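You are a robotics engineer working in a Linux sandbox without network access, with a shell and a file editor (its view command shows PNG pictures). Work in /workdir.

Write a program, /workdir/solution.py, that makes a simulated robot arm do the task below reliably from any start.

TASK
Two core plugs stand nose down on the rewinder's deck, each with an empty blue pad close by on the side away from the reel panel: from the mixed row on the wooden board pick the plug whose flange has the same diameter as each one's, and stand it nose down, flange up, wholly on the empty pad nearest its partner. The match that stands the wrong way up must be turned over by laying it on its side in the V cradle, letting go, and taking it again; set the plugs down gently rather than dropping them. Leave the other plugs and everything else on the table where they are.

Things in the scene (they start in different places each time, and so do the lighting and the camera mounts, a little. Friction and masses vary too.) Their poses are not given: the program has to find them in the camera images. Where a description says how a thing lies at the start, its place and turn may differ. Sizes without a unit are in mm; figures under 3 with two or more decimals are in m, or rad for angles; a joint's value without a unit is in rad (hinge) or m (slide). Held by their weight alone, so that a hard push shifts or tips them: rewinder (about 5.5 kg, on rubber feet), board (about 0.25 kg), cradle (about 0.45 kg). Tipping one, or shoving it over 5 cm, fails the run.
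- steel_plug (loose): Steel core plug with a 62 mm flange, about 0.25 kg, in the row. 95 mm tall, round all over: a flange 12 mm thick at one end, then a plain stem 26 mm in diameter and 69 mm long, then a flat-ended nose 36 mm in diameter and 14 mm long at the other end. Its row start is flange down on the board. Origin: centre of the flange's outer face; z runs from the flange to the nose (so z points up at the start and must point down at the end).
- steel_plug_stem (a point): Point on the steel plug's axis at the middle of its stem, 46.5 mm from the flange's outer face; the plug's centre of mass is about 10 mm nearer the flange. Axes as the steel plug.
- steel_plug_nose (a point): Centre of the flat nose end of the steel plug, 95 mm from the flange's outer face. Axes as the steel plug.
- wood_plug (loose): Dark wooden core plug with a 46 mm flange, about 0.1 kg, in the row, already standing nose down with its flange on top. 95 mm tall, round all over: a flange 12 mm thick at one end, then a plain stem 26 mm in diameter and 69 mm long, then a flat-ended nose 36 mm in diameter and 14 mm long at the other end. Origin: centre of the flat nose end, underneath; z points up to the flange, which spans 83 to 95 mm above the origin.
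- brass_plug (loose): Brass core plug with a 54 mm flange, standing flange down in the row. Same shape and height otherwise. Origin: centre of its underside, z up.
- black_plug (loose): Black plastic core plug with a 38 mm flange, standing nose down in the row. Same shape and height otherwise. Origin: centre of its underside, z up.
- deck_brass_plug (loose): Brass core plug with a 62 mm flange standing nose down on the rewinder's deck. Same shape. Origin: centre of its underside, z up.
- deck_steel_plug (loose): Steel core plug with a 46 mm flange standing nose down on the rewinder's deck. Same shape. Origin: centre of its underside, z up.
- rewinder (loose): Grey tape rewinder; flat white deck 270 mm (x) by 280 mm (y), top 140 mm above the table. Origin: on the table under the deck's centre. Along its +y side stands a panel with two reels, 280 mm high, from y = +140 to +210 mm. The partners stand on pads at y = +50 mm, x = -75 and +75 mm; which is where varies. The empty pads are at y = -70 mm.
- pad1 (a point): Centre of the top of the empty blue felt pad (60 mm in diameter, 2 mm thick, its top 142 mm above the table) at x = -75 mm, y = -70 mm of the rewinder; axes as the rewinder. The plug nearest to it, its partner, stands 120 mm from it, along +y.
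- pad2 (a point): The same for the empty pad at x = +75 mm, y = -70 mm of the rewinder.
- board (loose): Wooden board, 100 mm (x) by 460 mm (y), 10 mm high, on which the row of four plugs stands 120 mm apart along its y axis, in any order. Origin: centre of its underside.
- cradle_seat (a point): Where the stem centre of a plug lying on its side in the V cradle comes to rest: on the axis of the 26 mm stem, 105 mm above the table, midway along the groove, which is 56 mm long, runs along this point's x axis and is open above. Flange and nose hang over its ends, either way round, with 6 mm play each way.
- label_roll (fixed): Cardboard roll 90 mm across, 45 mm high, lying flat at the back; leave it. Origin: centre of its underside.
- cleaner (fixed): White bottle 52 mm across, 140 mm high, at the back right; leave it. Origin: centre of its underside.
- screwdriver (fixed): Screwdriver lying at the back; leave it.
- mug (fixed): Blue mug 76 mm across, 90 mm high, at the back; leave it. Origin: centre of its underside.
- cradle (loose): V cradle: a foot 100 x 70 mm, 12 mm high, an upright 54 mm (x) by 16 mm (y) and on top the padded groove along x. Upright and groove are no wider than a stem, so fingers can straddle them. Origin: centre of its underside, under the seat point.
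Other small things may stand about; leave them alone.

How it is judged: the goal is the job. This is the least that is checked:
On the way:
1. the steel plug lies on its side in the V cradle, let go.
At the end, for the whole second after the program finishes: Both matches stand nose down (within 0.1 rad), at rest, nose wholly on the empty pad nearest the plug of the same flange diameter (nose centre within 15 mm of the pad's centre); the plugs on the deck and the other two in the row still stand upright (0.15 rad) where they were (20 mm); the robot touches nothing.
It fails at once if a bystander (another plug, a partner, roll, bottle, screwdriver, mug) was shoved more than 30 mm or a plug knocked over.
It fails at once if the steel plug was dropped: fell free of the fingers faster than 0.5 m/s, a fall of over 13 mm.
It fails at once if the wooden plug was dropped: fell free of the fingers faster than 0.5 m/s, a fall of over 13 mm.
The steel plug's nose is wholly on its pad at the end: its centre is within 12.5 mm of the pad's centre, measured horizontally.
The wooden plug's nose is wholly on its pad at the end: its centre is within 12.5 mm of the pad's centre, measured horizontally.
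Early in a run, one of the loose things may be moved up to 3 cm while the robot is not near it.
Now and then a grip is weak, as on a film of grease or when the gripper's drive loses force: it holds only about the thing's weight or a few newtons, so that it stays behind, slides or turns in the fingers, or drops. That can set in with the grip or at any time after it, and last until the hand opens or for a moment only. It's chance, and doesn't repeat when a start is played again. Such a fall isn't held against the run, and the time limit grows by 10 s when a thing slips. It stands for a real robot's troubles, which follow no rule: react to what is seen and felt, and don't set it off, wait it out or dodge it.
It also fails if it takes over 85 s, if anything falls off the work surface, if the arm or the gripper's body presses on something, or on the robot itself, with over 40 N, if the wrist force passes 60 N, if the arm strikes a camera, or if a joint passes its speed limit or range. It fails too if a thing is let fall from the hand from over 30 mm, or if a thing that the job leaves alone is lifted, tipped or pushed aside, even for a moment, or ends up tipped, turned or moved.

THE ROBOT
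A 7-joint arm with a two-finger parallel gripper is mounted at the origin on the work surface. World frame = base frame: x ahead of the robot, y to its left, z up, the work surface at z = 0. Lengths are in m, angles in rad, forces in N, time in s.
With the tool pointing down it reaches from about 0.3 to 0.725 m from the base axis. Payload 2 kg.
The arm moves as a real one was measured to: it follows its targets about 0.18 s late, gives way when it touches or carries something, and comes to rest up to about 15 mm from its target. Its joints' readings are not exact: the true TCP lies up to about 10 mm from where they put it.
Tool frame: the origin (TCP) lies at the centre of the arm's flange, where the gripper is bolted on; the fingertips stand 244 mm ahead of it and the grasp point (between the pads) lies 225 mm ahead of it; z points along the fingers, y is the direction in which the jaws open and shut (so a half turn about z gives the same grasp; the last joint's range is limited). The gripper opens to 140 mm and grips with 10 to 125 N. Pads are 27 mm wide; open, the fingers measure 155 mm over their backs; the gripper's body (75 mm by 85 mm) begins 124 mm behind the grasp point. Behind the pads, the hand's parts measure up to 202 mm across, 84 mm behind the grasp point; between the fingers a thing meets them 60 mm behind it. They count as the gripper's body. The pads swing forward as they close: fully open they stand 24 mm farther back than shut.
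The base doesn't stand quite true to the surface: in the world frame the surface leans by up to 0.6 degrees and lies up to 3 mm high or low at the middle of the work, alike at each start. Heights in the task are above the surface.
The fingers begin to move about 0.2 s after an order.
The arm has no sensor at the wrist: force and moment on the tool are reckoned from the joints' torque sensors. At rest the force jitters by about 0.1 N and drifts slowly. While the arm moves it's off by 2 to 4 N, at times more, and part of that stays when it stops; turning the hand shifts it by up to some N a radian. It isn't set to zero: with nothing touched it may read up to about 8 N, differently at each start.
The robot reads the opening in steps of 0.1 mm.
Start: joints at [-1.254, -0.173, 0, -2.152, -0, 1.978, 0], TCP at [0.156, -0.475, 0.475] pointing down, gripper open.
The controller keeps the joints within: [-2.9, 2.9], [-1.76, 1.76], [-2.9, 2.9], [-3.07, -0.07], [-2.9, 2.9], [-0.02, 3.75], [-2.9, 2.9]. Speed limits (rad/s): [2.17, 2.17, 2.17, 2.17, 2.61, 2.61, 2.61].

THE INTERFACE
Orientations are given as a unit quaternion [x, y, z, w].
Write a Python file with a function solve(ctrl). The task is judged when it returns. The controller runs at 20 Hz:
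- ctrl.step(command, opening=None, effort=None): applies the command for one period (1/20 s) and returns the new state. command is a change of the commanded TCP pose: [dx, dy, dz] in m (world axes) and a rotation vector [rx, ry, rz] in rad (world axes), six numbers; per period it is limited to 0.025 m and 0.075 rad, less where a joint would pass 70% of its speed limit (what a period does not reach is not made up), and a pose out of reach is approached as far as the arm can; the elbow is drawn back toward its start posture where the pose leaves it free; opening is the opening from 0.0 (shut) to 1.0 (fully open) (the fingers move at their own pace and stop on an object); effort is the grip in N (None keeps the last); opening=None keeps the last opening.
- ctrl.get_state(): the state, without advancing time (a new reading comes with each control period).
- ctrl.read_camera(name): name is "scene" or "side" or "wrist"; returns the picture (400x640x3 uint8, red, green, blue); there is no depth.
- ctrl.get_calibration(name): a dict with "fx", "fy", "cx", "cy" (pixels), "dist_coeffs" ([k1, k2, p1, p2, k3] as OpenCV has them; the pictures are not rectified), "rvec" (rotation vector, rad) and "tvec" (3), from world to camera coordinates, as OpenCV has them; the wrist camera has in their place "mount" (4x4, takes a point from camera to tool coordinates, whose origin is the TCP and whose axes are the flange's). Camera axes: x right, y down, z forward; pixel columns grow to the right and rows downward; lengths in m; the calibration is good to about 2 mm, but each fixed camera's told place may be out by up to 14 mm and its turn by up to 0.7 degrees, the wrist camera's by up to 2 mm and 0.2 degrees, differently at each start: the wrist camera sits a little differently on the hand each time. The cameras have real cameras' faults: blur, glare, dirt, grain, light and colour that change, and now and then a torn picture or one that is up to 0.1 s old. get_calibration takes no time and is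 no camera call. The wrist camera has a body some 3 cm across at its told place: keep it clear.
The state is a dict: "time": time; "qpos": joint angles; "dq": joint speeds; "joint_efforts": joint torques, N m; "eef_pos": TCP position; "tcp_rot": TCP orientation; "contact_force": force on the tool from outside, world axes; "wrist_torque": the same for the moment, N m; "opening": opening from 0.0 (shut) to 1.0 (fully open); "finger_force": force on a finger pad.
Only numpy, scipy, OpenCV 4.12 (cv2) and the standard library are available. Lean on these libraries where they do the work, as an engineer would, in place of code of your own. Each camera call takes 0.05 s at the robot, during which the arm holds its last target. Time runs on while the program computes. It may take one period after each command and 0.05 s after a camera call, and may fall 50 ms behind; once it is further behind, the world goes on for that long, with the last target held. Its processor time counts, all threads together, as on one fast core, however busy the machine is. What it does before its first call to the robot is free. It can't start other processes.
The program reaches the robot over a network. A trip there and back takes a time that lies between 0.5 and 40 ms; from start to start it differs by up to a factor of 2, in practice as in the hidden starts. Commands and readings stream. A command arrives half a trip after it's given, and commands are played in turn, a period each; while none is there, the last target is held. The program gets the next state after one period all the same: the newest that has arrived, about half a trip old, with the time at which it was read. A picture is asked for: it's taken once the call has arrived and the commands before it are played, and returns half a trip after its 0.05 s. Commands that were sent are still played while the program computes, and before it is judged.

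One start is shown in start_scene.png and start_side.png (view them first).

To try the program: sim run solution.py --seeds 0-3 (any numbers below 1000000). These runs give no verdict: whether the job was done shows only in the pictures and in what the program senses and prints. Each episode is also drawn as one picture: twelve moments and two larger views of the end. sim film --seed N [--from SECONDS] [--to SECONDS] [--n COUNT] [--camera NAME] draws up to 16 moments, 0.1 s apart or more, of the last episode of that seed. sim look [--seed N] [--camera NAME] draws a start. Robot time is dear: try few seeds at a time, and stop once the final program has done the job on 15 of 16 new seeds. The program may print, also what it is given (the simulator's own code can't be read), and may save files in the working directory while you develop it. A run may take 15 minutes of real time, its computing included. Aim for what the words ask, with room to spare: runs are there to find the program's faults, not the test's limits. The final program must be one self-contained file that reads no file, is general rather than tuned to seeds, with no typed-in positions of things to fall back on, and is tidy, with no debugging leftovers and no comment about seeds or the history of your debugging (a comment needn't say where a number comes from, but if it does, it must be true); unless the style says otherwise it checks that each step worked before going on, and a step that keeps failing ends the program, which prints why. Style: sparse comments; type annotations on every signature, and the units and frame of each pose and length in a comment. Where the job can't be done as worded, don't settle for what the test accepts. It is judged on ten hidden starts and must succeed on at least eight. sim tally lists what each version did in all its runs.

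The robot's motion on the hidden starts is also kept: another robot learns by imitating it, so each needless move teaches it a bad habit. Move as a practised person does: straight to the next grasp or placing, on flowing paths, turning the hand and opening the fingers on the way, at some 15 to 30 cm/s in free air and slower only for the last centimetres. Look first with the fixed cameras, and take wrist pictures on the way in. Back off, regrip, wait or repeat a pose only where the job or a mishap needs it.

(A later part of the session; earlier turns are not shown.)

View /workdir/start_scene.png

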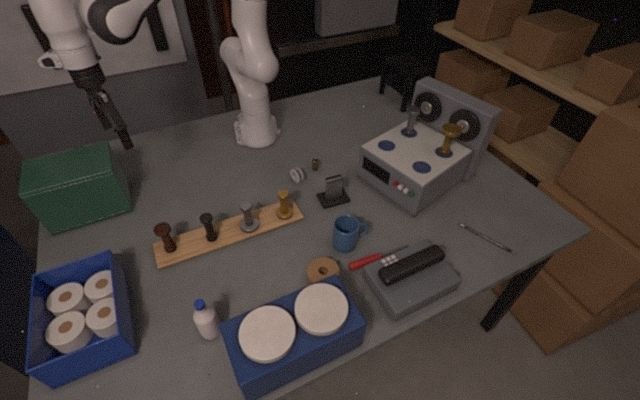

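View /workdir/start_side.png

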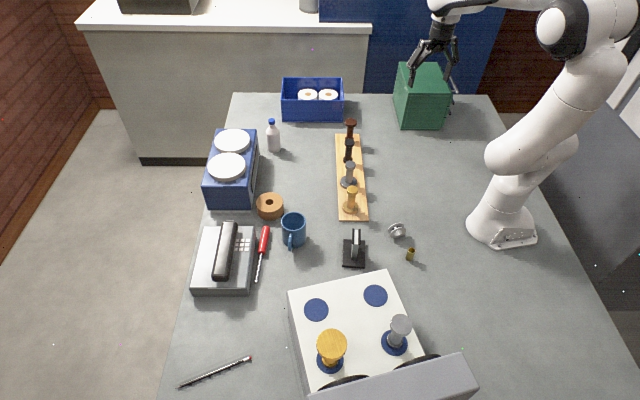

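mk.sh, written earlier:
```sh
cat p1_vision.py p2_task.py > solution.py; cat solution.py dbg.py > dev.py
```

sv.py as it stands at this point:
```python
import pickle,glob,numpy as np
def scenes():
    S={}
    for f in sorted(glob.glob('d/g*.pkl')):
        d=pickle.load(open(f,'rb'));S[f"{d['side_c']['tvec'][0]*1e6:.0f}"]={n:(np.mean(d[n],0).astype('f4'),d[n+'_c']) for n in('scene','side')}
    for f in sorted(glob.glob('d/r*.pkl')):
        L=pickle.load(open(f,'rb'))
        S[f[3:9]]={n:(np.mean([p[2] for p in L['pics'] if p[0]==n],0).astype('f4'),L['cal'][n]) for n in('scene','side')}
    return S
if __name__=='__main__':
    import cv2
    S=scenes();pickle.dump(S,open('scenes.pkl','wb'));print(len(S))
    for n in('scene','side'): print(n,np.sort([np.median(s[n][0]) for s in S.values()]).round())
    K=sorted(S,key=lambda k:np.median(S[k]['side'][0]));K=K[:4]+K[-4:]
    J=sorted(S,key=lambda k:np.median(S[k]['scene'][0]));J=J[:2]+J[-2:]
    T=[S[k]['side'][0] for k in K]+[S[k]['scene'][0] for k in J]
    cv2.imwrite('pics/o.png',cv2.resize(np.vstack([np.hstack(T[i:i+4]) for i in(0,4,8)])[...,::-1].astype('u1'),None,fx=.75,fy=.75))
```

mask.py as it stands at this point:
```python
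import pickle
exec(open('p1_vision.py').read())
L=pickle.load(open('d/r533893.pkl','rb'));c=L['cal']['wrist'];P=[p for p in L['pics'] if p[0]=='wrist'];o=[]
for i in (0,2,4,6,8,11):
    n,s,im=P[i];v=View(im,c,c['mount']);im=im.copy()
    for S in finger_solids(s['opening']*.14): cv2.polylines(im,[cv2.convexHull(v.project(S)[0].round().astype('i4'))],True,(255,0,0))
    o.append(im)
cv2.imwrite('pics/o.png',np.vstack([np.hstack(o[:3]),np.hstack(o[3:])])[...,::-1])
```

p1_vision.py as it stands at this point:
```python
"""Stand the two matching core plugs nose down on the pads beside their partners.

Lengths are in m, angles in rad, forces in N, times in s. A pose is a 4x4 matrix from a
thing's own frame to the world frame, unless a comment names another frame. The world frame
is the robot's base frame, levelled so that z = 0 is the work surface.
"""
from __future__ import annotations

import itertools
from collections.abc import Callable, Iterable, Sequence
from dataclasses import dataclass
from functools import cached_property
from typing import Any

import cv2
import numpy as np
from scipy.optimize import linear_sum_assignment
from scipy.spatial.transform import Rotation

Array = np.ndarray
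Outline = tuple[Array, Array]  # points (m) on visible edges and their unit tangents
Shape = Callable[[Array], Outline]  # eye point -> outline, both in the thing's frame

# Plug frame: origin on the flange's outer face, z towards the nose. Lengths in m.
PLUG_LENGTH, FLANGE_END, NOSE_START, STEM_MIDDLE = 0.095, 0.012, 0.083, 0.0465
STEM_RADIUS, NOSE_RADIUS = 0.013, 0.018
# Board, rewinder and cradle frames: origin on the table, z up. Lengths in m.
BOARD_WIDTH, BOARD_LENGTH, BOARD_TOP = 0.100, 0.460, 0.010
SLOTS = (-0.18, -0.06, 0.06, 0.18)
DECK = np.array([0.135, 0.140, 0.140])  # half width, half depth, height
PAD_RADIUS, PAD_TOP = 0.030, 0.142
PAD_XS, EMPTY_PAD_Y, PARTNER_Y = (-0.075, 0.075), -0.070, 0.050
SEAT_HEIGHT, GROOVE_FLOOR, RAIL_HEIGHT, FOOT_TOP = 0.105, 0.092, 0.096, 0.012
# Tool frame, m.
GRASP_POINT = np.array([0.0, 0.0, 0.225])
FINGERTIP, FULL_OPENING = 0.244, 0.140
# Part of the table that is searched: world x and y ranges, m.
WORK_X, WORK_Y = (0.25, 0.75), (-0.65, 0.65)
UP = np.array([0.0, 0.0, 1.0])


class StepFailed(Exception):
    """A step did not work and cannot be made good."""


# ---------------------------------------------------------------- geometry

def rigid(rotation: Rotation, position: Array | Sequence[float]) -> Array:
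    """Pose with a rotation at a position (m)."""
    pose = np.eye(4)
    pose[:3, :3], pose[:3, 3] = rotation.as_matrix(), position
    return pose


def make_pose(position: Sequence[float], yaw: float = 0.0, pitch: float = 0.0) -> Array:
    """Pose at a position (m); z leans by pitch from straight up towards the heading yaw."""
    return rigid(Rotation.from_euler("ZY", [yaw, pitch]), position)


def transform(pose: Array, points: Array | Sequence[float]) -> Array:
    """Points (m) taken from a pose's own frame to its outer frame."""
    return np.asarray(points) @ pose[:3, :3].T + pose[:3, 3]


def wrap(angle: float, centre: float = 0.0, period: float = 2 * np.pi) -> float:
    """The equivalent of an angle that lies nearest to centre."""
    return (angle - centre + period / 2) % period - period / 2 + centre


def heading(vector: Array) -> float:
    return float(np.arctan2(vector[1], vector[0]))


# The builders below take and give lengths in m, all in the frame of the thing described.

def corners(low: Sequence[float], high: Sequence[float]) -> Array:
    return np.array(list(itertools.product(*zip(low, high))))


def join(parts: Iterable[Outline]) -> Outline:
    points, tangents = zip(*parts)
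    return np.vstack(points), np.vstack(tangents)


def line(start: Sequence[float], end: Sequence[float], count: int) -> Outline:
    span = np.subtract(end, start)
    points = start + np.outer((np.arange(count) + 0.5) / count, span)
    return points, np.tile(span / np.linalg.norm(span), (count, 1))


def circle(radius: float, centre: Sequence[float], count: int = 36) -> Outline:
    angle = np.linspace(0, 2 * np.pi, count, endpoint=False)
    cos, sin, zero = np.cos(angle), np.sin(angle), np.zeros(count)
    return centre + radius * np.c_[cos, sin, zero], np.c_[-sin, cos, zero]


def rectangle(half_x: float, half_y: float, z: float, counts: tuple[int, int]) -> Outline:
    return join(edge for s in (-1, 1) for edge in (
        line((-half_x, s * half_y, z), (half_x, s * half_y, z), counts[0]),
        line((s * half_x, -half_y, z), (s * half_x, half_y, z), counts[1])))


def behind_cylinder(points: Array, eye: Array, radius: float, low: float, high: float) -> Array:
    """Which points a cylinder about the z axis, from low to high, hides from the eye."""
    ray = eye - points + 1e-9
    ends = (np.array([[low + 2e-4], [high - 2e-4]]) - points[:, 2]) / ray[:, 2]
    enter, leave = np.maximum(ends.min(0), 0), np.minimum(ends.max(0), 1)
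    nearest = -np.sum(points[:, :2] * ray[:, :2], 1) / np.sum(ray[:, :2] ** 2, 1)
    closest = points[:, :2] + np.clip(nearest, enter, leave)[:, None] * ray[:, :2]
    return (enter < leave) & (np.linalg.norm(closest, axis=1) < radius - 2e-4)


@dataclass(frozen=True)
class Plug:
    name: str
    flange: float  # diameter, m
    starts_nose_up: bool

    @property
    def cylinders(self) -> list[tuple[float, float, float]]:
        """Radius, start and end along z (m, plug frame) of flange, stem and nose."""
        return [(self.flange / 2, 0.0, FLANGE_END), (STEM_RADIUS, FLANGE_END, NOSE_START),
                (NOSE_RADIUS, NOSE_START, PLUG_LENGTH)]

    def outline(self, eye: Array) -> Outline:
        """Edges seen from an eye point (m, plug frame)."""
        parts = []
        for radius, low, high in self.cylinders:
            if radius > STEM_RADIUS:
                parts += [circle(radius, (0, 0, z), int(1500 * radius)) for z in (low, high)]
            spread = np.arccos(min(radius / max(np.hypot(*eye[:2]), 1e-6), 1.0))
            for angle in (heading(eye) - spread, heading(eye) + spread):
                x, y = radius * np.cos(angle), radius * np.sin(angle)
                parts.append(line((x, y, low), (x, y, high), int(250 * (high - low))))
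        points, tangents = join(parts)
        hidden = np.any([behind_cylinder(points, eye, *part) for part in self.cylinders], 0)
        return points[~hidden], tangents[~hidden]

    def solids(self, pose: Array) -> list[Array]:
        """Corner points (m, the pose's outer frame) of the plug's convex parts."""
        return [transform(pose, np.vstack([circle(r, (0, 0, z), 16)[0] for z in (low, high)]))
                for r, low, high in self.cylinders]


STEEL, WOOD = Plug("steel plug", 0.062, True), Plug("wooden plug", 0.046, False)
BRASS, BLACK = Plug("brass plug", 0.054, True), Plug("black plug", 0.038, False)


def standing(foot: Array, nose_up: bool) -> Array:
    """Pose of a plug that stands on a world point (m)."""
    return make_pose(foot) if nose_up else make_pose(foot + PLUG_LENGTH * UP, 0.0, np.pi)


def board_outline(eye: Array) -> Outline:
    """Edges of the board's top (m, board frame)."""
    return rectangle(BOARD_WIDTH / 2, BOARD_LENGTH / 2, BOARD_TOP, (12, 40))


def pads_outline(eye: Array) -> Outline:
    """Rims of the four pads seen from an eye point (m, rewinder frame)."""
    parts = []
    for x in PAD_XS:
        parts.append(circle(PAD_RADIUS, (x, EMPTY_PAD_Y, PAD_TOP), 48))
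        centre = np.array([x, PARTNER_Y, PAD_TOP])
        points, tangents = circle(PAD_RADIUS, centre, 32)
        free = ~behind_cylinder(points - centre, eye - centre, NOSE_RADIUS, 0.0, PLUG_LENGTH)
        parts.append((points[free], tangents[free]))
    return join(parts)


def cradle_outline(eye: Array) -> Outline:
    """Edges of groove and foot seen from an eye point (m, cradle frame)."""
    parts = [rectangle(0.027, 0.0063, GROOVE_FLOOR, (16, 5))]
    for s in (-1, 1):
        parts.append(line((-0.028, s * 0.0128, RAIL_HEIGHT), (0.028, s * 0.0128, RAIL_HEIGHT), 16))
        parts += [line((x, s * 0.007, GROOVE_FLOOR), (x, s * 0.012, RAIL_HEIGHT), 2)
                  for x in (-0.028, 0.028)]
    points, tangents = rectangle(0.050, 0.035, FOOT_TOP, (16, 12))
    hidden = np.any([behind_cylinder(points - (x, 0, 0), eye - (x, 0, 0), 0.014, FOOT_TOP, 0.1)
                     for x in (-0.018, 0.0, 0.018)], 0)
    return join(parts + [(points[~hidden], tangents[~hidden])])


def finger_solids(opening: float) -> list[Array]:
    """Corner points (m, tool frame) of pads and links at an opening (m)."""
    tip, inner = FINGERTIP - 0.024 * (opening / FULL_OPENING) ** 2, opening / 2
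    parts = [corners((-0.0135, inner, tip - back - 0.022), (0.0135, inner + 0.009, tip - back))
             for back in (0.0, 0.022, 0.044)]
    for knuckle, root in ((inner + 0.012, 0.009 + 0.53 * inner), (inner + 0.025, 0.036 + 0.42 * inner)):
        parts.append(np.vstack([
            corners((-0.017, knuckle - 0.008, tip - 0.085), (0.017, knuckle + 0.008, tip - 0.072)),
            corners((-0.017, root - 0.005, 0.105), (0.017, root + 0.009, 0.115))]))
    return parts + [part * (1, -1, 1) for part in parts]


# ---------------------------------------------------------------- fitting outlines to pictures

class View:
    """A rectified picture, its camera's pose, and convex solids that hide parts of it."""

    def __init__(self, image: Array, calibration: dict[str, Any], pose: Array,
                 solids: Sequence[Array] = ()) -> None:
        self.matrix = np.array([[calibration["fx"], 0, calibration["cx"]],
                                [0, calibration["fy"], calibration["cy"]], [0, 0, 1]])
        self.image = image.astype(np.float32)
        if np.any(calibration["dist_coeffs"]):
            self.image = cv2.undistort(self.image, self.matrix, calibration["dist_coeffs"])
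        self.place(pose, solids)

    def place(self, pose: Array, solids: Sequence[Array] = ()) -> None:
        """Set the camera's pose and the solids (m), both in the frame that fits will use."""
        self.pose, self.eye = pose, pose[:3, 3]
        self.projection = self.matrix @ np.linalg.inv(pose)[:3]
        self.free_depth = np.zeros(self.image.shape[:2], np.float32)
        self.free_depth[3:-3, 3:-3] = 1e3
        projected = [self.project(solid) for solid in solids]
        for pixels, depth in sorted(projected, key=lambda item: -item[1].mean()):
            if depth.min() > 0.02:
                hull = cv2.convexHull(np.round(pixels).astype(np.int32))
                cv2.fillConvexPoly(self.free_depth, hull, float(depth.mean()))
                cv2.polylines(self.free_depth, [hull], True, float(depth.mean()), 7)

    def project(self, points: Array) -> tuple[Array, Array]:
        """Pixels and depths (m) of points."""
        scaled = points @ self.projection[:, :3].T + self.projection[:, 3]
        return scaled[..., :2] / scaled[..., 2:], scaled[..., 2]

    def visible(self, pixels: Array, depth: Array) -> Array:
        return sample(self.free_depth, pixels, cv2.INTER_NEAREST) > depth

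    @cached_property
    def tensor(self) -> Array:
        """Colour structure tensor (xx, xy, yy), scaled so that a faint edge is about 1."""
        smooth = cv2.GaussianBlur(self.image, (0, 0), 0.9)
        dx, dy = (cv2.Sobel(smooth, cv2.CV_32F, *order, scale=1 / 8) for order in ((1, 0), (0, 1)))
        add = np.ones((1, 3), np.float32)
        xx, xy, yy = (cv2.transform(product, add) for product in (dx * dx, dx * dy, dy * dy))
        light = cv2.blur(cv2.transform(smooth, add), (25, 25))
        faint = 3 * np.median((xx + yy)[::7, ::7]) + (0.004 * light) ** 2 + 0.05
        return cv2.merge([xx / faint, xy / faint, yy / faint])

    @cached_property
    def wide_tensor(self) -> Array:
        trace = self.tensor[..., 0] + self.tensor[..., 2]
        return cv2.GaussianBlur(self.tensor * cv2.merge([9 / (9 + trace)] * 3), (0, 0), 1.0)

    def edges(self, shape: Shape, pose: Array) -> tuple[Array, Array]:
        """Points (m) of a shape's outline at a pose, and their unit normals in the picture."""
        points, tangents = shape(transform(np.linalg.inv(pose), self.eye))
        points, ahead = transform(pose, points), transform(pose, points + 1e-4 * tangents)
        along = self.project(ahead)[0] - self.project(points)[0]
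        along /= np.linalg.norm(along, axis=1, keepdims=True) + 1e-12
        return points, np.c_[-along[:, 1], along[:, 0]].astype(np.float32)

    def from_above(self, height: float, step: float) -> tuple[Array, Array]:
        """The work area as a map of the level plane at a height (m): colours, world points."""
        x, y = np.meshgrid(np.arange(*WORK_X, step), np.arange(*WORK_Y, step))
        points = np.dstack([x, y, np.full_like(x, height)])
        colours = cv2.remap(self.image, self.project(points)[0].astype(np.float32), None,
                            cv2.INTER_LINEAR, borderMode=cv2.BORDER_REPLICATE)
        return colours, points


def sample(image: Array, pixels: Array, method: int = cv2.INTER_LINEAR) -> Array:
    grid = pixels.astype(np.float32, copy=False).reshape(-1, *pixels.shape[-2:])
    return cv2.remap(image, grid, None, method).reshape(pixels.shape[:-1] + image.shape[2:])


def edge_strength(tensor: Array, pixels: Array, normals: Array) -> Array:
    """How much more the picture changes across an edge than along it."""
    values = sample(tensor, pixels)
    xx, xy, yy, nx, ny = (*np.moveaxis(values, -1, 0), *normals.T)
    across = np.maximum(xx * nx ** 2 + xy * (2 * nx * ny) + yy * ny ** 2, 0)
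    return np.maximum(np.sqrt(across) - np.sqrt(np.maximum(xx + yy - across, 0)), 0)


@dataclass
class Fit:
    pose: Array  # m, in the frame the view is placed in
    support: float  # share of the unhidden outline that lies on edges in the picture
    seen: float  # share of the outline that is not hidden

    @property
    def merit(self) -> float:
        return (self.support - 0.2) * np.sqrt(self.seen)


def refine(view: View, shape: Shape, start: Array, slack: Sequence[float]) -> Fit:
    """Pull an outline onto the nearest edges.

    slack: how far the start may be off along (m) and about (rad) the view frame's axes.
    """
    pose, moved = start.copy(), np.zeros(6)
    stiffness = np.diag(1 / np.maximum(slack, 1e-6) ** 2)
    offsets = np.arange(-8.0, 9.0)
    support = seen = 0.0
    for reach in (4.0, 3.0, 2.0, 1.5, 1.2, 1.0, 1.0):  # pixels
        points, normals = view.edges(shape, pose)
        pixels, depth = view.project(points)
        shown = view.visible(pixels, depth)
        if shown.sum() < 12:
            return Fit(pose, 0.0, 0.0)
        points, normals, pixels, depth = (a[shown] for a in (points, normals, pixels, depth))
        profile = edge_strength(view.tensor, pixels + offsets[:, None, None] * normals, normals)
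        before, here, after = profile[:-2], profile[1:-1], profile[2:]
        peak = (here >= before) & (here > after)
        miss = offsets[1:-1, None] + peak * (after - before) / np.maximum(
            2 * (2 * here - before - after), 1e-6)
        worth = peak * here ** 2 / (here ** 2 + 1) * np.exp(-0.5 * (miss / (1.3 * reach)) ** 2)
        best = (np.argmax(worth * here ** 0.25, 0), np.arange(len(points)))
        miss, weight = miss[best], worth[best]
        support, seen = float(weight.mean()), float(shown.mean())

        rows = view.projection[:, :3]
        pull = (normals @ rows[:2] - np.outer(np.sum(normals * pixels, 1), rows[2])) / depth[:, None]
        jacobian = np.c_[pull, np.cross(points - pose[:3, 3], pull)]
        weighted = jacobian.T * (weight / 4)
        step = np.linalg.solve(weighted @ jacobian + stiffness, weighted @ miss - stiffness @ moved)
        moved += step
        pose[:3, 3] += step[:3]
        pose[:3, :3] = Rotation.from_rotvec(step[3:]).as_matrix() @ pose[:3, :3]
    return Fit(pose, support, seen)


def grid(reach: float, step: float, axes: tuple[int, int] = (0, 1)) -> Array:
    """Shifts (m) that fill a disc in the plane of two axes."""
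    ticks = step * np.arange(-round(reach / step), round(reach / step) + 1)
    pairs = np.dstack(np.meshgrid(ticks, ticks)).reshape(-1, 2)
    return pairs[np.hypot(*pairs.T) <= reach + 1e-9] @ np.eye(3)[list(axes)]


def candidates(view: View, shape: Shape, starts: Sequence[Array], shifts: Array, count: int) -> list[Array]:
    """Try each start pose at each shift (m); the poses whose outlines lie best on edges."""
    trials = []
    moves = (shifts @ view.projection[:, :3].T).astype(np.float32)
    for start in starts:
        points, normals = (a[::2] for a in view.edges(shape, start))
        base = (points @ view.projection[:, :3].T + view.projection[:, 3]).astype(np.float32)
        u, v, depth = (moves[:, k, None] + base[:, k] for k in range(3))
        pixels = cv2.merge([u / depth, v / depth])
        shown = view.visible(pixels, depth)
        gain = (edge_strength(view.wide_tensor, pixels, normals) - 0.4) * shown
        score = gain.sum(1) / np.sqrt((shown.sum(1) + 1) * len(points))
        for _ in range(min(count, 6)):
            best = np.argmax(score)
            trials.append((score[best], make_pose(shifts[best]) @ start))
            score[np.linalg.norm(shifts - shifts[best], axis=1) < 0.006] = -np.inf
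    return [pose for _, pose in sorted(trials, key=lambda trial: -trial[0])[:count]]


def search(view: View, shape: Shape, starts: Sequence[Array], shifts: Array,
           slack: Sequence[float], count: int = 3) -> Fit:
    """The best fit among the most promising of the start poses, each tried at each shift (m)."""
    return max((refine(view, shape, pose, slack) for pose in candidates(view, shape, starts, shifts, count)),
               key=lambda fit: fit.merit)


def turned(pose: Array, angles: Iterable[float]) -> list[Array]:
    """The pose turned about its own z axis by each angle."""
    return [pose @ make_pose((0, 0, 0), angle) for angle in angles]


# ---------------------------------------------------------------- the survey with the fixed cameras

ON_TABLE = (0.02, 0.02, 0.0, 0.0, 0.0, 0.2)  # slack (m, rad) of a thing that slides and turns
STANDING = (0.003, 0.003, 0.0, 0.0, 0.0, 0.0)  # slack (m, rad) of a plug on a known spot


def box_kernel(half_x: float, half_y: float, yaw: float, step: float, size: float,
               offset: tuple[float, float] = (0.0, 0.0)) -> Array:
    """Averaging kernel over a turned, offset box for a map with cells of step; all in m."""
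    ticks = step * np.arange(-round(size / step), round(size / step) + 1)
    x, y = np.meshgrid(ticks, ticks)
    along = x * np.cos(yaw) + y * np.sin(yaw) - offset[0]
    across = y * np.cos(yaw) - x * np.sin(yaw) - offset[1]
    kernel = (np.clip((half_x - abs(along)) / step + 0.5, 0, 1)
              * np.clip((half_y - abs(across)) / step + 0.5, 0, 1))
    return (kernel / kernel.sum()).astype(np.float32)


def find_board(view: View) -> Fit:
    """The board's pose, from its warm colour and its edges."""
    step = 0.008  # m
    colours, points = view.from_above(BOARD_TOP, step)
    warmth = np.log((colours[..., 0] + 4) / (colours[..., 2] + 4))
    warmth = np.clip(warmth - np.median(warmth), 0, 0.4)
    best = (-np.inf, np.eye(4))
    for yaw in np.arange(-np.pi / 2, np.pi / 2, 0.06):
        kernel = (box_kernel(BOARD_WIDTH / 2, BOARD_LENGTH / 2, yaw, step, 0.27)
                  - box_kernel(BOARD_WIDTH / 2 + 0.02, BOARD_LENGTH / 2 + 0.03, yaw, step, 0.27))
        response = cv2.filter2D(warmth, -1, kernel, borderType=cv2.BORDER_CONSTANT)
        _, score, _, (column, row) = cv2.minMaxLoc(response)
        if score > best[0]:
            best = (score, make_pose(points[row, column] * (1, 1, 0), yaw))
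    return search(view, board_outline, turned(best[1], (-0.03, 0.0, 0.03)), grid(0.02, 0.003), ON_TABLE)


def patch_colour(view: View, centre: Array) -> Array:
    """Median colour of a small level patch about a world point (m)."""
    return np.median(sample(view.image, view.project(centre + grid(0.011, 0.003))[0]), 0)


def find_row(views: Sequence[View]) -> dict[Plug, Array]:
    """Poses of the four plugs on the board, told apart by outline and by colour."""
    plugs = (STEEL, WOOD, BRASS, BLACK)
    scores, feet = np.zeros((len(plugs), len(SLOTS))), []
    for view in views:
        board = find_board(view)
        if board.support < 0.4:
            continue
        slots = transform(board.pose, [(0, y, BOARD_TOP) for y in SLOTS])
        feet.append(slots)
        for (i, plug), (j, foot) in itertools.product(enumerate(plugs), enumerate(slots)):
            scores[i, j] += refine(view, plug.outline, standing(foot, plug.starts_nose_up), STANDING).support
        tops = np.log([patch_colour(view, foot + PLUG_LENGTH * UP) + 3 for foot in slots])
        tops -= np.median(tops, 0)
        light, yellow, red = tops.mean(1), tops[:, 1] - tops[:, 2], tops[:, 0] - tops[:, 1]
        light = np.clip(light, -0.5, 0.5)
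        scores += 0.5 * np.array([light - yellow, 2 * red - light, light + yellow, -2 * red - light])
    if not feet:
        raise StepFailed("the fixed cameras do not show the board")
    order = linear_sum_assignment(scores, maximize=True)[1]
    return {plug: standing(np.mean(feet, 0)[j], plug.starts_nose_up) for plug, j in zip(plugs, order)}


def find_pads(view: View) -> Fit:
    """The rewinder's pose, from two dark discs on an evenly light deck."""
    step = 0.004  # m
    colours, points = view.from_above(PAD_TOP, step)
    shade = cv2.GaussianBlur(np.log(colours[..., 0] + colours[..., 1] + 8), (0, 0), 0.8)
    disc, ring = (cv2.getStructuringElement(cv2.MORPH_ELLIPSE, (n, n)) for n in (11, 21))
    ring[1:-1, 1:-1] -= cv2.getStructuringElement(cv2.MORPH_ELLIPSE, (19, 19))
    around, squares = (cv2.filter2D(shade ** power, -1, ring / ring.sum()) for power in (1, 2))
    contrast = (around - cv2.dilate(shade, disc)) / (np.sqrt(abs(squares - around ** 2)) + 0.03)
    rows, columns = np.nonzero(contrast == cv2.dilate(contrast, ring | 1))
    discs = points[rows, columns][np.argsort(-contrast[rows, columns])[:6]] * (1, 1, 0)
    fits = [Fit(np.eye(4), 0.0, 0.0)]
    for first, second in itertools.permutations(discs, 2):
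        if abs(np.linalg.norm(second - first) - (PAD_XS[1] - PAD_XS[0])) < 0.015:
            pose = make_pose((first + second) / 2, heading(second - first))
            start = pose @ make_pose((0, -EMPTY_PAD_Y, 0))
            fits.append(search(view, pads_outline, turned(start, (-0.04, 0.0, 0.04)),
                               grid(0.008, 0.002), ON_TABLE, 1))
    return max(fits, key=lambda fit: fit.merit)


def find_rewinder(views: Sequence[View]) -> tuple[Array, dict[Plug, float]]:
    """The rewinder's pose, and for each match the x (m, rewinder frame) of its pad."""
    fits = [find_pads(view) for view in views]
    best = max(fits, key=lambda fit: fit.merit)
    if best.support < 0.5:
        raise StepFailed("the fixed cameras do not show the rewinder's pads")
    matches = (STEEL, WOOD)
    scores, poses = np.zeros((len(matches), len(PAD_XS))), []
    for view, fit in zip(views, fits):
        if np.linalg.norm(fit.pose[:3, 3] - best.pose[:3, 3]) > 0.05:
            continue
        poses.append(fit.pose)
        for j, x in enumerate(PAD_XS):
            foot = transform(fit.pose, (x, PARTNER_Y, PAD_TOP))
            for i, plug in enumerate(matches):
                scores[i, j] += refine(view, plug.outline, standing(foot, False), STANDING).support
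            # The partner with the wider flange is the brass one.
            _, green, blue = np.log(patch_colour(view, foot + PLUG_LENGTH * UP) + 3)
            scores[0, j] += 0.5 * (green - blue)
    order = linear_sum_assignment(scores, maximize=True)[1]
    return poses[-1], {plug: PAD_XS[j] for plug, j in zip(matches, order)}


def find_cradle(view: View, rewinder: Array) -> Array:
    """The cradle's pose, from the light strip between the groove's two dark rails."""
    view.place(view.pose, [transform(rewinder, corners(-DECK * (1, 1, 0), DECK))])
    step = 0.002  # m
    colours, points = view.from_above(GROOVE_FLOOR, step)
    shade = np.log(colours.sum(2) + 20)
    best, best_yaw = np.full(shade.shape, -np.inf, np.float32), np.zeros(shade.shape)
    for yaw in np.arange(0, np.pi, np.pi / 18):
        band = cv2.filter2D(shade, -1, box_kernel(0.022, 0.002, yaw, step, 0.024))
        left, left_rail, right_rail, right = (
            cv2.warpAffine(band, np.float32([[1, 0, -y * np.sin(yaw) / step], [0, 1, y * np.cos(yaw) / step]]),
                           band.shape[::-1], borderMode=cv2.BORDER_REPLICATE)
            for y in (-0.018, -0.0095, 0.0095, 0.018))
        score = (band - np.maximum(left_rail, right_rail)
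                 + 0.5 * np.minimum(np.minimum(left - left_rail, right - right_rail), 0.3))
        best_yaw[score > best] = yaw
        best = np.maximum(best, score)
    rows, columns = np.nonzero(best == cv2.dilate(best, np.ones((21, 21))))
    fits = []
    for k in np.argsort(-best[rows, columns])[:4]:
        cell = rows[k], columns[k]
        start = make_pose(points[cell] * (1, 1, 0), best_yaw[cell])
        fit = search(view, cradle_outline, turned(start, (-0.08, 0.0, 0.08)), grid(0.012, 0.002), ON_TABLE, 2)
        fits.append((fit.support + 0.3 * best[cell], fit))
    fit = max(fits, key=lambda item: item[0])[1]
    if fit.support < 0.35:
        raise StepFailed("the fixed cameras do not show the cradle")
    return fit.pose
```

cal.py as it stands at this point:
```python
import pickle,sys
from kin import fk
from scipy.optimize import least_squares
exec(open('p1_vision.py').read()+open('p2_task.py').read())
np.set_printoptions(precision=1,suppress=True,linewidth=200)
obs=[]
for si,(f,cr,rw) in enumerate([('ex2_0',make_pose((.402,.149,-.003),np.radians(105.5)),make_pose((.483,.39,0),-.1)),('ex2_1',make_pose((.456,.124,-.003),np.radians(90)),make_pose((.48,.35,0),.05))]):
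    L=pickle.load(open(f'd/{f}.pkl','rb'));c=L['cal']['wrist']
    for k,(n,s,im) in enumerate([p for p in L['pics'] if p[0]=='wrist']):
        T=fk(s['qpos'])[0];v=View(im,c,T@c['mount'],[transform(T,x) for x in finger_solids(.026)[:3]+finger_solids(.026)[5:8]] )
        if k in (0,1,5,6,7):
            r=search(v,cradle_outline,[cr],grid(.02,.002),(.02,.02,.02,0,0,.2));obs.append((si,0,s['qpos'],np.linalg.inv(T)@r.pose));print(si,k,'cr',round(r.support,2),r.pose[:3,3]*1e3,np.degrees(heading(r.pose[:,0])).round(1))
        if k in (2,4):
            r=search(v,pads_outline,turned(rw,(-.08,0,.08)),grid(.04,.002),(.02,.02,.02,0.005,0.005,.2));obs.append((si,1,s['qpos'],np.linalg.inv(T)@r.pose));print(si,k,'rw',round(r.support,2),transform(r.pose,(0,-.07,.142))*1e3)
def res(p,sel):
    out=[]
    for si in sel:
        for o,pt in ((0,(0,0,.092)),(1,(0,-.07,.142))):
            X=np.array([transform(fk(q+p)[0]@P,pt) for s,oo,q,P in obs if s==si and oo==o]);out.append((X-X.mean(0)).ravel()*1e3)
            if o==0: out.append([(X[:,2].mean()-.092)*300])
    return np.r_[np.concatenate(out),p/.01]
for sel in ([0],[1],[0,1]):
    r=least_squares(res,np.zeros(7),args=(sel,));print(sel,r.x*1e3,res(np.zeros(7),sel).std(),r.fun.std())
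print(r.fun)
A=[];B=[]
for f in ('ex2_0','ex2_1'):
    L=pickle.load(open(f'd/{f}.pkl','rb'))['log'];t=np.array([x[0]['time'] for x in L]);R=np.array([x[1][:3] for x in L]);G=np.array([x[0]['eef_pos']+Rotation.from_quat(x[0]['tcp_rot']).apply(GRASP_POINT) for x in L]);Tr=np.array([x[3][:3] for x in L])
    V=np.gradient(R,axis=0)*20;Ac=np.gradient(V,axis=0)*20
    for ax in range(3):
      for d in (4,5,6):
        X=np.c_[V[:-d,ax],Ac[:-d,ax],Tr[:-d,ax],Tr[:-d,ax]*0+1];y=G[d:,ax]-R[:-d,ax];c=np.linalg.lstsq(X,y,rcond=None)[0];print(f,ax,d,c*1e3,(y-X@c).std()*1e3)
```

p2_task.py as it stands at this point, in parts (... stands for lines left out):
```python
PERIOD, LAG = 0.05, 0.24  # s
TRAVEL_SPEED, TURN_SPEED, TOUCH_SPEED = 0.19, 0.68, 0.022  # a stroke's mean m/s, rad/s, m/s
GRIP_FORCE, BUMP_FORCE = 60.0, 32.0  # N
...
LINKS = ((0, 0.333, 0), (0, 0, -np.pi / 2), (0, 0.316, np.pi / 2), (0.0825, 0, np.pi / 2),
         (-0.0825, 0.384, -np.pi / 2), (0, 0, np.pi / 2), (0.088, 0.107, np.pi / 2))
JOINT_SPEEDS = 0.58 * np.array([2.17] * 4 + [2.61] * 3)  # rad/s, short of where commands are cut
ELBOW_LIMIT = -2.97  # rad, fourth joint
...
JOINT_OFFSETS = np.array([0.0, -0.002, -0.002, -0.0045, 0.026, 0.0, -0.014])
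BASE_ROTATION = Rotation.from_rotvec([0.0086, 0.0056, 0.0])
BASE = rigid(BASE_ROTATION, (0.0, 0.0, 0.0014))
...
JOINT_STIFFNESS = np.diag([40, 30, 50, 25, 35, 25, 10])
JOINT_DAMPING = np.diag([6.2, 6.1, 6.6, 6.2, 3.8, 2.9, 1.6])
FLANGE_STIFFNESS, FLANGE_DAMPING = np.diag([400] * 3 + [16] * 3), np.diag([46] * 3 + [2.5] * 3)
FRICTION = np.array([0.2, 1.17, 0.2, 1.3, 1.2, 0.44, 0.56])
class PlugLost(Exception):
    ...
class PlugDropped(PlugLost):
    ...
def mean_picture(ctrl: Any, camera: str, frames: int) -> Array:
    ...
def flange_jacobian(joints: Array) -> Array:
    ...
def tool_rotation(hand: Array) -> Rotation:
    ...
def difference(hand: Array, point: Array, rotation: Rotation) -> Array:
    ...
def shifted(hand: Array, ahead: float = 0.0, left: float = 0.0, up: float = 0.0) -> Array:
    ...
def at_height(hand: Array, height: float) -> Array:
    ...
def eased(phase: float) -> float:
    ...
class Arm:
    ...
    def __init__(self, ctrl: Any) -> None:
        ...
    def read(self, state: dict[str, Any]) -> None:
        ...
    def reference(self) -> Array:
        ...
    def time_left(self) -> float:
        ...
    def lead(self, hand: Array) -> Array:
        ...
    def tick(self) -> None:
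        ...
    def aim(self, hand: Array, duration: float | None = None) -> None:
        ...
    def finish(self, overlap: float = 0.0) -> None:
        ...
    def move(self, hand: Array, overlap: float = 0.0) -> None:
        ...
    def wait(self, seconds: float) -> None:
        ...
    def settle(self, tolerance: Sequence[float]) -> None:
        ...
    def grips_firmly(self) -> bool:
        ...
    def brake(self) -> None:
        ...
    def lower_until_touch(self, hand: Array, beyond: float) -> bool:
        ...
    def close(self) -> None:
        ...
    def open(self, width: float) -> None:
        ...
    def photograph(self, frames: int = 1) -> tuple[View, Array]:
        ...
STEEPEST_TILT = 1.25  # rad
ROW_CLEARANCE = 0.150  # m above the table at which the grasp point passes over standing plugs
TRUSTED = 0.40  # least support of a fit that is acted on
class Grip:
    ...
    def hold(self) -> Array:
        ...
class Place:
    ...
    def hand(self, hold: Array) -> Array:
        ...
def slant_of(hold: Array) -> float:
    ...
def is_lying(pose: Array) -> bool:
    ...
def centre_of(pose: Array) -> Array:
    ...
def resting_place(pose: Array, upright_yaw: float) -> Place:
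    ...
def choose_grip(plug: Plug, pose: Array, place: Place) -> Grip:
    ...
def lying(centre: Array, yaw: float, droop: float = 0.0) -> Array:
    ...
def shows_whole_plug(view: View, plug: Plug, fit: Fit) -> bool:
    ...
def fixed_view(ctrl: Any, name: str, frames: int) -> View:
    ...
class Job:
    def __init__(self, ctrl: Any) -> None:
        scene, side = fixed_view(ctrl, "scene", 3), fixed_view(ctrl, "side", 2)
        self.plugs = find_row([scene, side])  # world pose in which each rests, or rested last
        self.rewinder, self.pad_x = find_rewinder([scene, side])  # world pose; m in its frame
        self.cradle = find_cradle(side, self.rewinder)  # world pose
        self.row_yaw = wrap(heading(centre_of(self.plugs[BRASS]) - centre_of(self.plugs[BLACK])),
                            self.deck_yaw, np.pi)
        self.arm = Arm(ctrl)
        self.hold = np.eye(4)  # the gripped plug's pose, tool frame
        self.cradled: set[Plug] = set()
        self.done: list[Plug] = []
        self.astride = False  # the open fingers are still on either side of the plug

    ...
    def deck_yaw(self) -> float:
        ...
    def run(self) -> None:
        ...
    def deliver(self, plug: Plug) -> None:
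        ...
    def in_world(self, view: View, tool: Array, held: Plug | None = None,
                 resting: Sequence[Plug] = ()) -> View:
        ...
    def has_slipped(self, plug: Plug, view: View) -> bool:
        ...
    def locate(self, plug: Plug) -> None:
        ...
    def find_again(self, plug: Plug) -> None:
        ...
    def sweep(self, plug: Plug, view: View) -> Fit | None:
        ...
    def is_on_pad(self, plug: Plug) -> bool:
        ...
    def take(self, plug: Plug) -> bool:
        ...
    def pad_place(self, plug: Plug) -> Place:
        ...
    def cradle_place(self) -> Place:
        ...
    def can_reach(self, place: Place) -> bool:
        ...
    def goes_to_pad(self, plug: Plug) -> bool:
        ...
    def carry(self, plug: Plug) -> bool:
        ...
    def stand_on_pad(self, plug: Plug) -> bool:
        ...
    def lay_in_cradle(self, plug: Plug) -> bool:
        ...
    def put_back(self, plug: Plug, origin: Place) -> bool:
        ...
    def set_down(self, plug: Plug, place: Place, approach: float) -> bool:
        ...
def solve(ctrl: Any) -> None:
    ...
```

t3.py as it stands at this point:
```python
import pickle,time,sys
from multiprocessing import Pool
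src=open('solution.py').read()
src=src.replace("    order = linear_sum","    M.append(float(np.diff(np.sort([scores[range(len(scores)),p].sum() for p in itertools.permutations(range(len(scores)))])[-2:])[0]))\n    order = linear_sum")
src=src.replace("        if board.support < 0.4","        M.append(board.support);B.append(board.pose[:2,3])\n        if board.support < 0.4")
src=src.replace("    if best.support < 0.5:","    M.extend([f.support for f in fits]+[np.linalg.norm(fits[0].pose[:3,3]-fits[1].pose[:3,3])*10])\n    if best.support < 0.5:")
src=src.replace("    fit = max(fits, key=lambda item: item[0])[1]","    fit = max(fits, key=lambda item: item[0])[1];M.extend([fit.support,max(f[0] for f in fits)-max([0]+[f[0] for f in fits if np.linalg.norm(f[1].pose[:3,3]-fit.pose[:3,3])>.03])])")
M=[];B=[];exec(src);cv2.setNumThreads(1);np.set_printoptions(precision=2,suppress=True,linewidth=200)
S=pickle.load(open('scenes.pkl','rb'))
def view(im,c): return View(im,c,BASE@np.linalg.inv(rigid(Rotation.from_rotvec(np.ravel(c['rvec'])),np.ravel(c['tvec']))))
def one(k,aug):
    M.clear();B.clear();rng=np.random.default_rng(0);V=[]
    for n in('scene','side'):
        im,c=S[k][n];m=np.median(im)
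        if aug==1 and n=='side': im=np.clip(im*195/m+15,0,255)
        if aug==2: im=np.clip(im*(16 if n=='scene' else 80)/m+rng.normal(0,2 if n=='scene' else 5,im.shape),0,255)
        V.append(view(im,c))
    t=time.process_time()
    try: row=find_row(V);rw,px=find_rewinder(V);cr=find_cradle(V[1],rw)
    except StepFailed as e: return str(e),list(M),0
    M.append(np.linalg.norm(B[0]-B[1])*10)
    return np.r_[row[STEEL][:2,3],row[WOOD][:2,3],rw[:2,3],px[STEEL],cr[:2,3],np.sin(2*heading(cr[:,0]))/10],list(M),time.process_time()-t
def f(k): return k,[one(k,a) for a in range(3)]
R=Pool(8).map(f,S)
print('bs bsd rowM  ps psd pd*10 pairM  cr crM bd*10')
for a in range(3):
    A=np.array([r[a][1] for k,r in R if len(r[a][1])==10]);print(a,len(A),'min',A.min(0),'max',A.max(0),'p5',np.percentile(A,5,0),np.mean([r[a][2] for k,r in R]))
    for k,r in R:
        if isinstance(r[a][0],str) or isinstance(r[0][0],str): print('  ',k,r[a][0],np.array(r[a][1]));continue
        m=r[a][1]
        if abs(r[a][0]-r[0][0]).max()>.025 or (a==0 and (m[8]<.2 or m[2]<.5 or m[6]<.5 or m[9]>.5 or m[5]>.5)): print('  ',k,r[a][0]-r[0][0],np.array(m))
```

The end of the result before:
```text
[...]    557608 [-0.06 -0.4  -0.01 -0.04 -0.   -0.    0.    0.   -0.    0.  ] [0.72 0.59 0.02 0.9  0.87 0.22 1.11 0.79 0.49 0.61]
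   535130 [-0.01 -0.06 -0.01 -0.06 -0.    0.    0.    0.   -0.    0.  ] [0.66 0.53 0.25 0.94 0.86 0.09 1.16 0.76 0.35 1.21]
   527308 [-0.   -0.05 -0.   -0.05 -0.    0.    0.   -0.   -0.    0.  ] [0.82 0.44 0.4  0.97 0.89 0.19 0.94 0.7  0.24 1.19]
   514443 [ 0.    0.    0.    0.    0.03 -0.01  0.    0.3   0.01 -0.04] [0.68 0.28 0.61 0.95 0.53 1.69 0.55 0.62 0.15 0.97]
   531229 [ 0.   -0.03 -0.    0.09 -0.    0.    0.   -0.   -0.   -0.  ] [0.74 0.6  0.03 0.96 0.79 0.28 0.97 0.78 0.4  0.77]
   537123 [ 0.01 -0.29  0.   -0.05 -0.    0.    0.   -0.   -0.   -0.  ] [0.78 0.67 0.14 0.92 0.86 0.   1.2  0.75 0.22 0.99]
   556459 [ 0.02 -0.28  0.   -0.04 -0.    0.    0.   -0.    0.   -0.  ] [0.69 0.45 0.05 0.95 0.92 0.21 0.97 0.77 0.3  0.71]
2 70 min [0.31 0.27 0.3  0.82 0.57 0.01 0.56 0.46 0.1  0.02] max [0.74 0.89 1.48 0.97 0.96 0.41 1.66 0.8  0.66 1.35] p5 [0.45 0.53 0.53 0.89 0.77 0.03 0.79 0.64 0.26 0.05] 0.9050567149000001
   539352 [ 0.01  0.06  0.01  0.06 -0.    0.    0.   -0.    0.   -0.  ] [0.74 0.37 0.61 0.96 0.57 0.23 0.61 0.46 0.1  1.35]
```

```bash
cd /workdir && export OMP_NUM_THREADS=1 OPENBLAS_NUM_THREADS=1; cat > t4.py <<'E'
import pickle,time,sys
from multiprocessing import Pool
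exec(open('solution.py').read());cv2.setNumThreads(1);np.set_printoptions(precision=2,suppress=True,linewidth=200)
S=pickle.load(open('scenes.pkl','rb'))
def view(im,c): return View(im,c,BASE@np.linalg.inv(rigid(Rotation.from_rotvec(np.ravel(c['rvec'])),np.ravel(c['tvec']))))
plugs=(STEEL, WOOD, BRASS, BLACK)
def per(v):
    b=find_board(v);slots=transform(b.pose,[(0,y,BOARD_TOP) for y in SLOTS]);slots=slots[np.argsort(slots[:,1])]
    o=np.array([[refine(v,p.outline,standing(f,p.starts_nose_up),STANDING).support for f in slots] for p in plugs])
    c=np.array([patch_colour(v, foot + PLUG_LENGTH * UP) for foot in slots])
    return b.support,slots,o,c
def f(k):
    a,c=S[k]['side'];s,cs=S[k]['scene'];rng=np.random.default_rng(0)
    return k,[per(view(s,cs)),per(view(a,c)),per(view(np.clip(a*195/np.median(a)+15,0,255),c)),per(view(np.clip(s*16/np.median(s)+rng.normal(0,2,s.shape),0,255),cs))]
R=Pool(8).map(f,S);pickle.dump(R,open('rows.pkl','wb'))
P=list(itertools.permutations(range(4)))
def col(c):
    tops=np.log(c+3);tops-=np.median(tops,0)
    light, yellow, red = tops.mean(1), tops[:, 1] - tops[:, 2], tops[:, 0] - tops[:, 1]
    light = np.clip(light, -0.5, 0.5)
    return 0.5 * np.array([light - yellow, 2 * red - light, light + yellow, -2 * red - light])
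def marg(sc,t): return sc[range(4),t].sum()-max(sc[range(4),p].sum() for p in P if p!=t)
A=[]
for k,r in R:
    tot=sum(x[2]+col(x[3]) for x in r[:2] if np.linalg.norm(x[1].mean(0)-r[0][1].mean(0))<.06);t=max(P,key=lambda p:tot[range(4),p].sum())
    A.append([[x[0],x[2][linear_sum_assignment(x[2],maximize=True)].mean(),np.linalg.norm(x[1].mean(0)-r[0][1].mean(0))*10,marg(x[2],t),marg(col(x[3]),t),marg(x[2]+col(x[3]),t)] for x in r])
A=np.array(A)
print('board plugs dist outlineM colourM totM')
for i in range(4): print(i,'min',A[:,i].min(0),'p10',np.percentile(A[:,i],10,0),'med',np.median(A[:,i],0))
for (k,r),a in zip(R,A):
    if a[:,2].max()>.45 or a[:2,5].min()<.1: print(k,*a)
E
python3 t4.py
```

```text
board plugs dist outlineM colourM totM
0 min [ 0.43  0.43  0.   -0.01  0.04  0.16] p10 [0.62 0.58 0.   0.03 0.14 0.33] med [0.73 0.66 0.   0.11 0.4  0.56]
1 min [ 0.28  0.3   0.02 -0.33 -0.72 -0.84] p10 [0.75 0.66 0.07 0.01 0.1  0.25] med [0.84 0.7  0.16 0.08 0.39 0.55]
2 min [ 0.21  0.18  0.02 -0.53 -2.55 -2.55] p10 [ 0.28  0.28  0.07 -0.23 -1.52 -1.59] med [0.62 0.66 0.21 0.05 0.29 0.45]
3 min [ 0.31  0.35  0.   -0.02 -0.03  0.15] p10 [0.5  0.47 0.   0.02 0.13 0.3 ] med [0.62 0.57 0.   0.09 0.36 0.47]
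559491 [0.69 0.72 0.   0.08 0.4  0.48] [0.81 0.67 0.2  0.09 0.15 0.3 ] [ 0.29  0.21  3.18 -0.1  -0.42 -0.48] [0.62 0.69 0.   0.07 0.38 0.45]
538380 [0.71 0.57 0.   0.09 0.46 0.55] [0.89 0.74 0.15 0.15 0.39 0.65] [ 0.57  0.49  1.02 -0.33 -1.62 -1.96] [0.63 0.51 0.   0.09 0.43 0.52]
573895 [0.65 0.71 0.   0.14 0.12 0.32] [0.84 0.69 0.27 0.09 0.35 0.49] [ 0.53  0.4   1.34 -0.17 -0.7  -0.81] [0.59 0.68 0.01 0.13 0.23 0.43]
551256 [0.78 0.66 0.   0.23 0.39 0.88] [0.89 0.73 0.18 0.13 0.11 0.25] [ 0.52  0.28  1.56 -0.01 -2.55 -2.55] [0.69 0.57 0.   0.21 0.29 0.77]
565378 [0.73 0.61 0.   0.02 0.14 0.26] [0.82 0.71 0.14 0.11 0.32 0.49] [ 0.55  0.44  1.48 -0.43 -1.88 -2.22] [ 0.6   0.47  0.   -0.02  0.13  0.2 ]
539352 [0.8  0.7  0.   0.17 0.35 0.68] [ 0.56  0.56  1.28 -0.33 -0.51 -0.84] [ 0.21  0.24  1.34 -0.42  0.   -0.12] [0.74 0.66 0.   0.17 0.36 0.61]
557608 [0.72 0.59 0.   0.1  0.53 0.66] [0.87 0.71 0.23 0.12 0.2  0.34] [ 0.59  0.34  0.61 -0.12 -1.8  -1.71] [0.68 0.56 0.   0.11 0.57 0.68]
535130 [0.66 0.59 0.   0.01 0.62 0.63] [0.89 0.73 0.05 0.11 0.6  0.71] [ 0.53  0.6   1.21 -0.53 -2.01 -2.51] [0.6  0.53 0.   0.02 0.56 0.58]
560704 [0.68 0.67 0.   0.06 0.46 0.61] [0.84 0.75 0.2  0.05 0.33 0.45] [ 0.24  0.29  1.   -0.12 -1.69 -1.58] [0.58 0.6  0.   0.05 0.49 0.54]
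527308 [0.82 0.7  0.   0.2  0.51 0.72] [0.85 0.7  0.23 0.09 0.25 0.5 ] [ 0.44  0.34  1.19 -0.22 -0.62 -0.83] [0.69 0.58 0.   0.15 0.42 0.57]
531568 [0.62 0.67 0.   0.08 0.58 0.66] [0.72 0.66 0.16 0.01 0.46 0.58] [ 0.28  0.48  1.34 -0.24 -0.78 -0.82] [0.52 0.59 0.   0.05 0.4  0.5 ]
514443 [0.68 0.63 0.   0.05 0.5  0.61] [ 0.28  0.3   0.98 -0.05 -0.57 -0.45] [ 0.28  0.25  0.97 -0.13 -0.46 -0.57] [0.62 0.6  0.   0.06 0.46 0.52]
531229 [0.74 0.68 0.   0.16 0.49 0.65] [0.88 0.69 0.32 0.06 0.25 0.49] [ 0.6   0.25  0.77 -0.04 -1.12 -1.05] [0.61 0.53 0.   0.13 0.42 0.55]
537123 [0.78 0.67 0.   0.07 0.5  0.57] [0.93 0.72 0.08 0.12 0.37 0.49] [ 0.67  0.38  0.99 -0.31 -1.25 -1.54] [0.71 0.59 0.   0.03 0.43 0.47]
539604 [0.82 0.71 0.   0.16 0.47 0.63] [ 0.7   0.35  0.54 -0.17 -0.72 -0.67] [ 0.31  0.24  0.82 -0.28  0.   -0.22] [0.74 0.62 0.   0.13 0.4  0.53]
549203 [0.6  0.55 0.   0.07 0.31 0.38] [0.84 0.67 0.08 0.01 0.52 0.53] [ 0.38  0.54  1.09 -0.23 -1.51 -1.65] [0.52 0.47 0.   0.02 0.35 0.37]
556459 [0.69 0.51 0.   0.11 0.33 0.46] [0.9  0.74 0.15 0.1  0.53 0.64] [ 0.45  0.33  0.71 -0.2  -1.28 -1.33] [0.63 0.45 0.   0.12 0.29 0.44]
```

```bash
cd /workdir && export OMP_NUM_THREADS=1 OPENBLAS_NUM_THREADS=1; python3 - <<'E'
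s=open('p1_vision.py').read()
def rep(a,b):
    global s
    assert s.count(a)==1,a
    s=s.replace(a,b)
a=s.index("def find_row");b=s.index("def find_pads")
s=s[:a]+'''def read_row(view: View, board: Fit) -> tuple[float, Array, Array]:
    """How clearly a view shows the row, the slots (world, m), and how well each plug suits each slot."""
    slots = transform(board.pose, [(0, y, BOARD_TOP) for y in SLOTS])
    outlines = np.array([[refine(view, plug.outline, standing(foot, plug.starts_nose_up), STANDING).support
                          for foot in slots] for plug in ROW])
    tops = np.log([patch_colour(view, foot + PLUG_LENGTH * UP) + 3 for foot in slots])
    tops -= np.median(tops, 0)
    light, yellow, red = np.clip(tops.mean(1), -0.5, 0.5), tops[:, 1] - tops[:, 2], tops[:, 0] - tops[:, 1]
    colours = np.array([light - yellow, 2 * red - light, light + yellow, -2 * red - light])
    clarity = board.support * outlines[linear_sum_assignment(outlines, maximize=True)].mean()
    return clarity, slots, outlines + 0.5 * colours


def find_row(views: Sequence[View]) -> dict[Plug, Array]:
    """Poses of the four plugs on the board, told apart by outline and by colour."""
    readings = [read_row(view, find_board(view)) for view in views]
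    best_clarity, best_slots, _ = max(readings, key=lambda reading: reading[0])
    if best_clarity < 0.15:
        raise StepFailed("the fixed cameras do not show the board")
    slots, scores = zip(*((slots, scores) for clarity, slots, scores in readings
                          if clarity > 0.6 * best_clarity and abs(slots - best_slots).max() < 0.045))
    order = linear_sum_assignment(np.sum(scores, 0), maximize=True)[1]
    return {plug: standing(np.mean(slots, 0)[j], plug.starts_nose_up) for plug, j in zip(ROW, order)}


'''+s[b:]
rep('''Plug("black plug", 0.038, False)
''','''Plug("black plug", 0.038, False)
ROW = (STEEL, WOOD, BRASS, BLACK)
''')
rep('''def find_cradle(view: View, rewinder: Array) -> Array:
    """The cradle's pose, from the light strip between the groove's two dark rails."""
    view.place(view.pose, [transform(rewinder, corners(-DECK * (1, 1, 0), DECK))])
''','''def find_cradle(view: View, second_view: View, rewinder: Array) -> Array:
    """The cradle's pose, from the light strip between the groove's two dark rails."""
    for each in (view, second_view):
        each.place(each.pose, [transform(rewinder, corners(-DECK * (1, 1, 0), DECK))])
''')
rep('''        fits.append((fit.support + 0.3 * best[cell], fit))
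''','''        check = search(second_view, cradle_outline, [fit.pose], grid(0.045, 0.003), ON_TABLE, 1)
        fits.append((fit.merit + check.merit + 0.3 * best[cell], fit))
''')
rep("np.argsort(-best[rows, columns])[:4]","np.argsort(-best[rows, columns])[:5]")
open('p1_vision.py','w').write(s)
s=open('p2_task.py').read()
rep("find_cradle(side, self.rewinder)","find_cradle(side, scene, self.rewinder)")
open('p2_task.py','w').write(s)
s=open('t3.py').read()
s=s.replace('''src=src.replace("    order = linear_sum","    M''','''src=src.replace("    order = linear_sum_assignment(np.sum","    scores=[np.sum(scores,0)]\\n    M.append(float(np.diff(np.sort([scores[0][range(4),p].sum() for p in itertools.permutations(range(4))])[-2:])[0]));B.append(len(slots))\\n    order = linear_sum_assignment(np.sum")
src=src.replace("    order = linear_sum_assignment(scores","    M''').replace('''[0]))\\n    order = linear_sum")''','''[0]))\\n    order = linear_sum_assignment(scores")''')
s=s.replace('''src.replace("        if board.support < 0.4","        M.append(board.support);B.append(board.pose[:2,3])\\n        if board.support < 0.4")''','''src.replace("    if best_clarity <","    M.extend(r[0] for r in readings)\\n    if best_clarity <")''')
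s=s.replace("np.linalg.norm(B[0]-B[1])*10","2-B[0]").replace("find_cradle(V[1],rw)","find_cradle(V[1],V[0],rw)")
open('t3.py','w').write(s)
E
sh mk.sh; python3 t3.py
```

```text
bs bsd rowM  ps psd pd*10 pairM  cr crM bd*10
0 70 min [0.19 0.08 0.39 0.84 0.79 0.01 0.58 0.6  0.37 0.  ] max [0.58 0.68 1.51 0.98 0.97 0.41 1.76 0.83 1.01 1.  ] p5 [0.33 0.47 0.55 0.91 0.81 0.03 0.91 0.68 0.44 0.  ] 1.2391781937714283
   520736 [0. 0. 0. 0. 0. 0. 0. 0. 0. 0.] [0.19 0.54 0.58 0.84 0.92 0.38 1.28 0.73 0.79 1.  ]
   539352 [0. 0. 0. 0. 0. 0. 0. 0. 0. 0.] [0.57 0.31 0.68 0.97 0.8  0.23 0.82 0.6  0.56 1.  ]
   546623 [0. 0. 0. 0. 0. 0. 0. 0. 0. 0.] [0.33 0.62 0.62 0.85 0.93 0.08 1.39 0.73 0.69 1.  ]
   535130 [0. 0. 0. 0. 0. 0. 0. 0. 0. 0.] [0.39 0.65 0.71 0.94 0.91 0.09 1.55 0.75 0.7  1.  ]
   514443 [0. 0. 0. 0. 0. 0. 0. 0. 0. 0.] [0.43 0.08 0.61 0.95 0.81 0.27 0.58 0.76 0.37 1.  ]
   539397 [0. 0. 0. 0. 0. 0. 0. 0. 0. 0.] [0.34 0.54 0.39 0.96 0.96 0.13 1.05 0.81 0.66 0.  ]
   539604 [0. 0. 0. 0. 0. 0. 0. 0. 0. 0.] [0.58 0.24 0.63 0.96 0.97 0.3  1.43 0.78 0.62 1.  ]
   547124 [0. 0. 0. 0. 0. 0. 0. 0. 0. 0.] [0.2  0.47 0.48 0.95 0.8  0.04 0.9  0.73 0.6  1.  ]
   548583 [0. 0. 0. 0. 0. 0. 0. 0. 0. 0.] [0.32 0.58 0.58 0.95 0.96 0.04 1.26 0.79 0.68 1.  ]
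   549203 [0. 0. 0. 0. 0. 0. 0. 0. 0. 0.] [0.33 0.56 0.53 0.96 0.94 0.09 1.48 0.77 0.8  1.  ]
   556459 [0. 0. 0. 0. 0. 0. 0. 0. 0. 0.] [0.35 0.67 0.64 0.95 0.95 0.21 1.41 0.76 0.58 1.  ]
1 70 min [0.19 0.05 0.16 0.84 0.   0.   0.29 0.51 0.06 0.  ] max [0.58 0.64 1.45 0.98 0.95 6.6  1.6  0.84 0.96 1.  ] p5 [0.33 0.07 0.33 0.91 0.   0.03 0.42 0.67 0.37 0.  ] 1.2540409718428573
   518748 [ 0.   -0.    0.   -0.    0.04 -0.01  0.    0.    0.    0.  ] [0.43 0.4  1.03 0.92 0.   6.49 0.4  0.76 0.85 0.  ]
   519234 [-0.   -0.   -0.   -0.    0.01  0.01  0.    0.24 -0.72 -0.01] [0.46 0.42 0.87 0.92 0.   6.48 0.47 0.51 0.06 0.  ]
   539352 [ 0.    0.    0.    0.    0.01  0.02  0.    0.23 -0.58  0.04] [0.57 0.05 0.68 0.97 0.   6.6  0.44 0.53 0.18 1.  ]
   514443 [ 0.    0.    0.    0.    0.03 -0.01  0.    0.    0.    0.  ] [0.43 0.07 0.61 0.95 0.53 1.69 0.55 0.75 0.38 1.  ]
2 70 min [0.11 0.05 0.09 0.82 0.57 0.01 0.56 0.46 0.31 0.  ] max [0.49 0.6  1.48 0.97 0.96 0.41 1.66 0.8  1.   1.  ] p5 [0.22 0.29 0.46 0.89 0.77 0.03 0.79 0.64 0.41 0.  ] 1.2703594481857143
```

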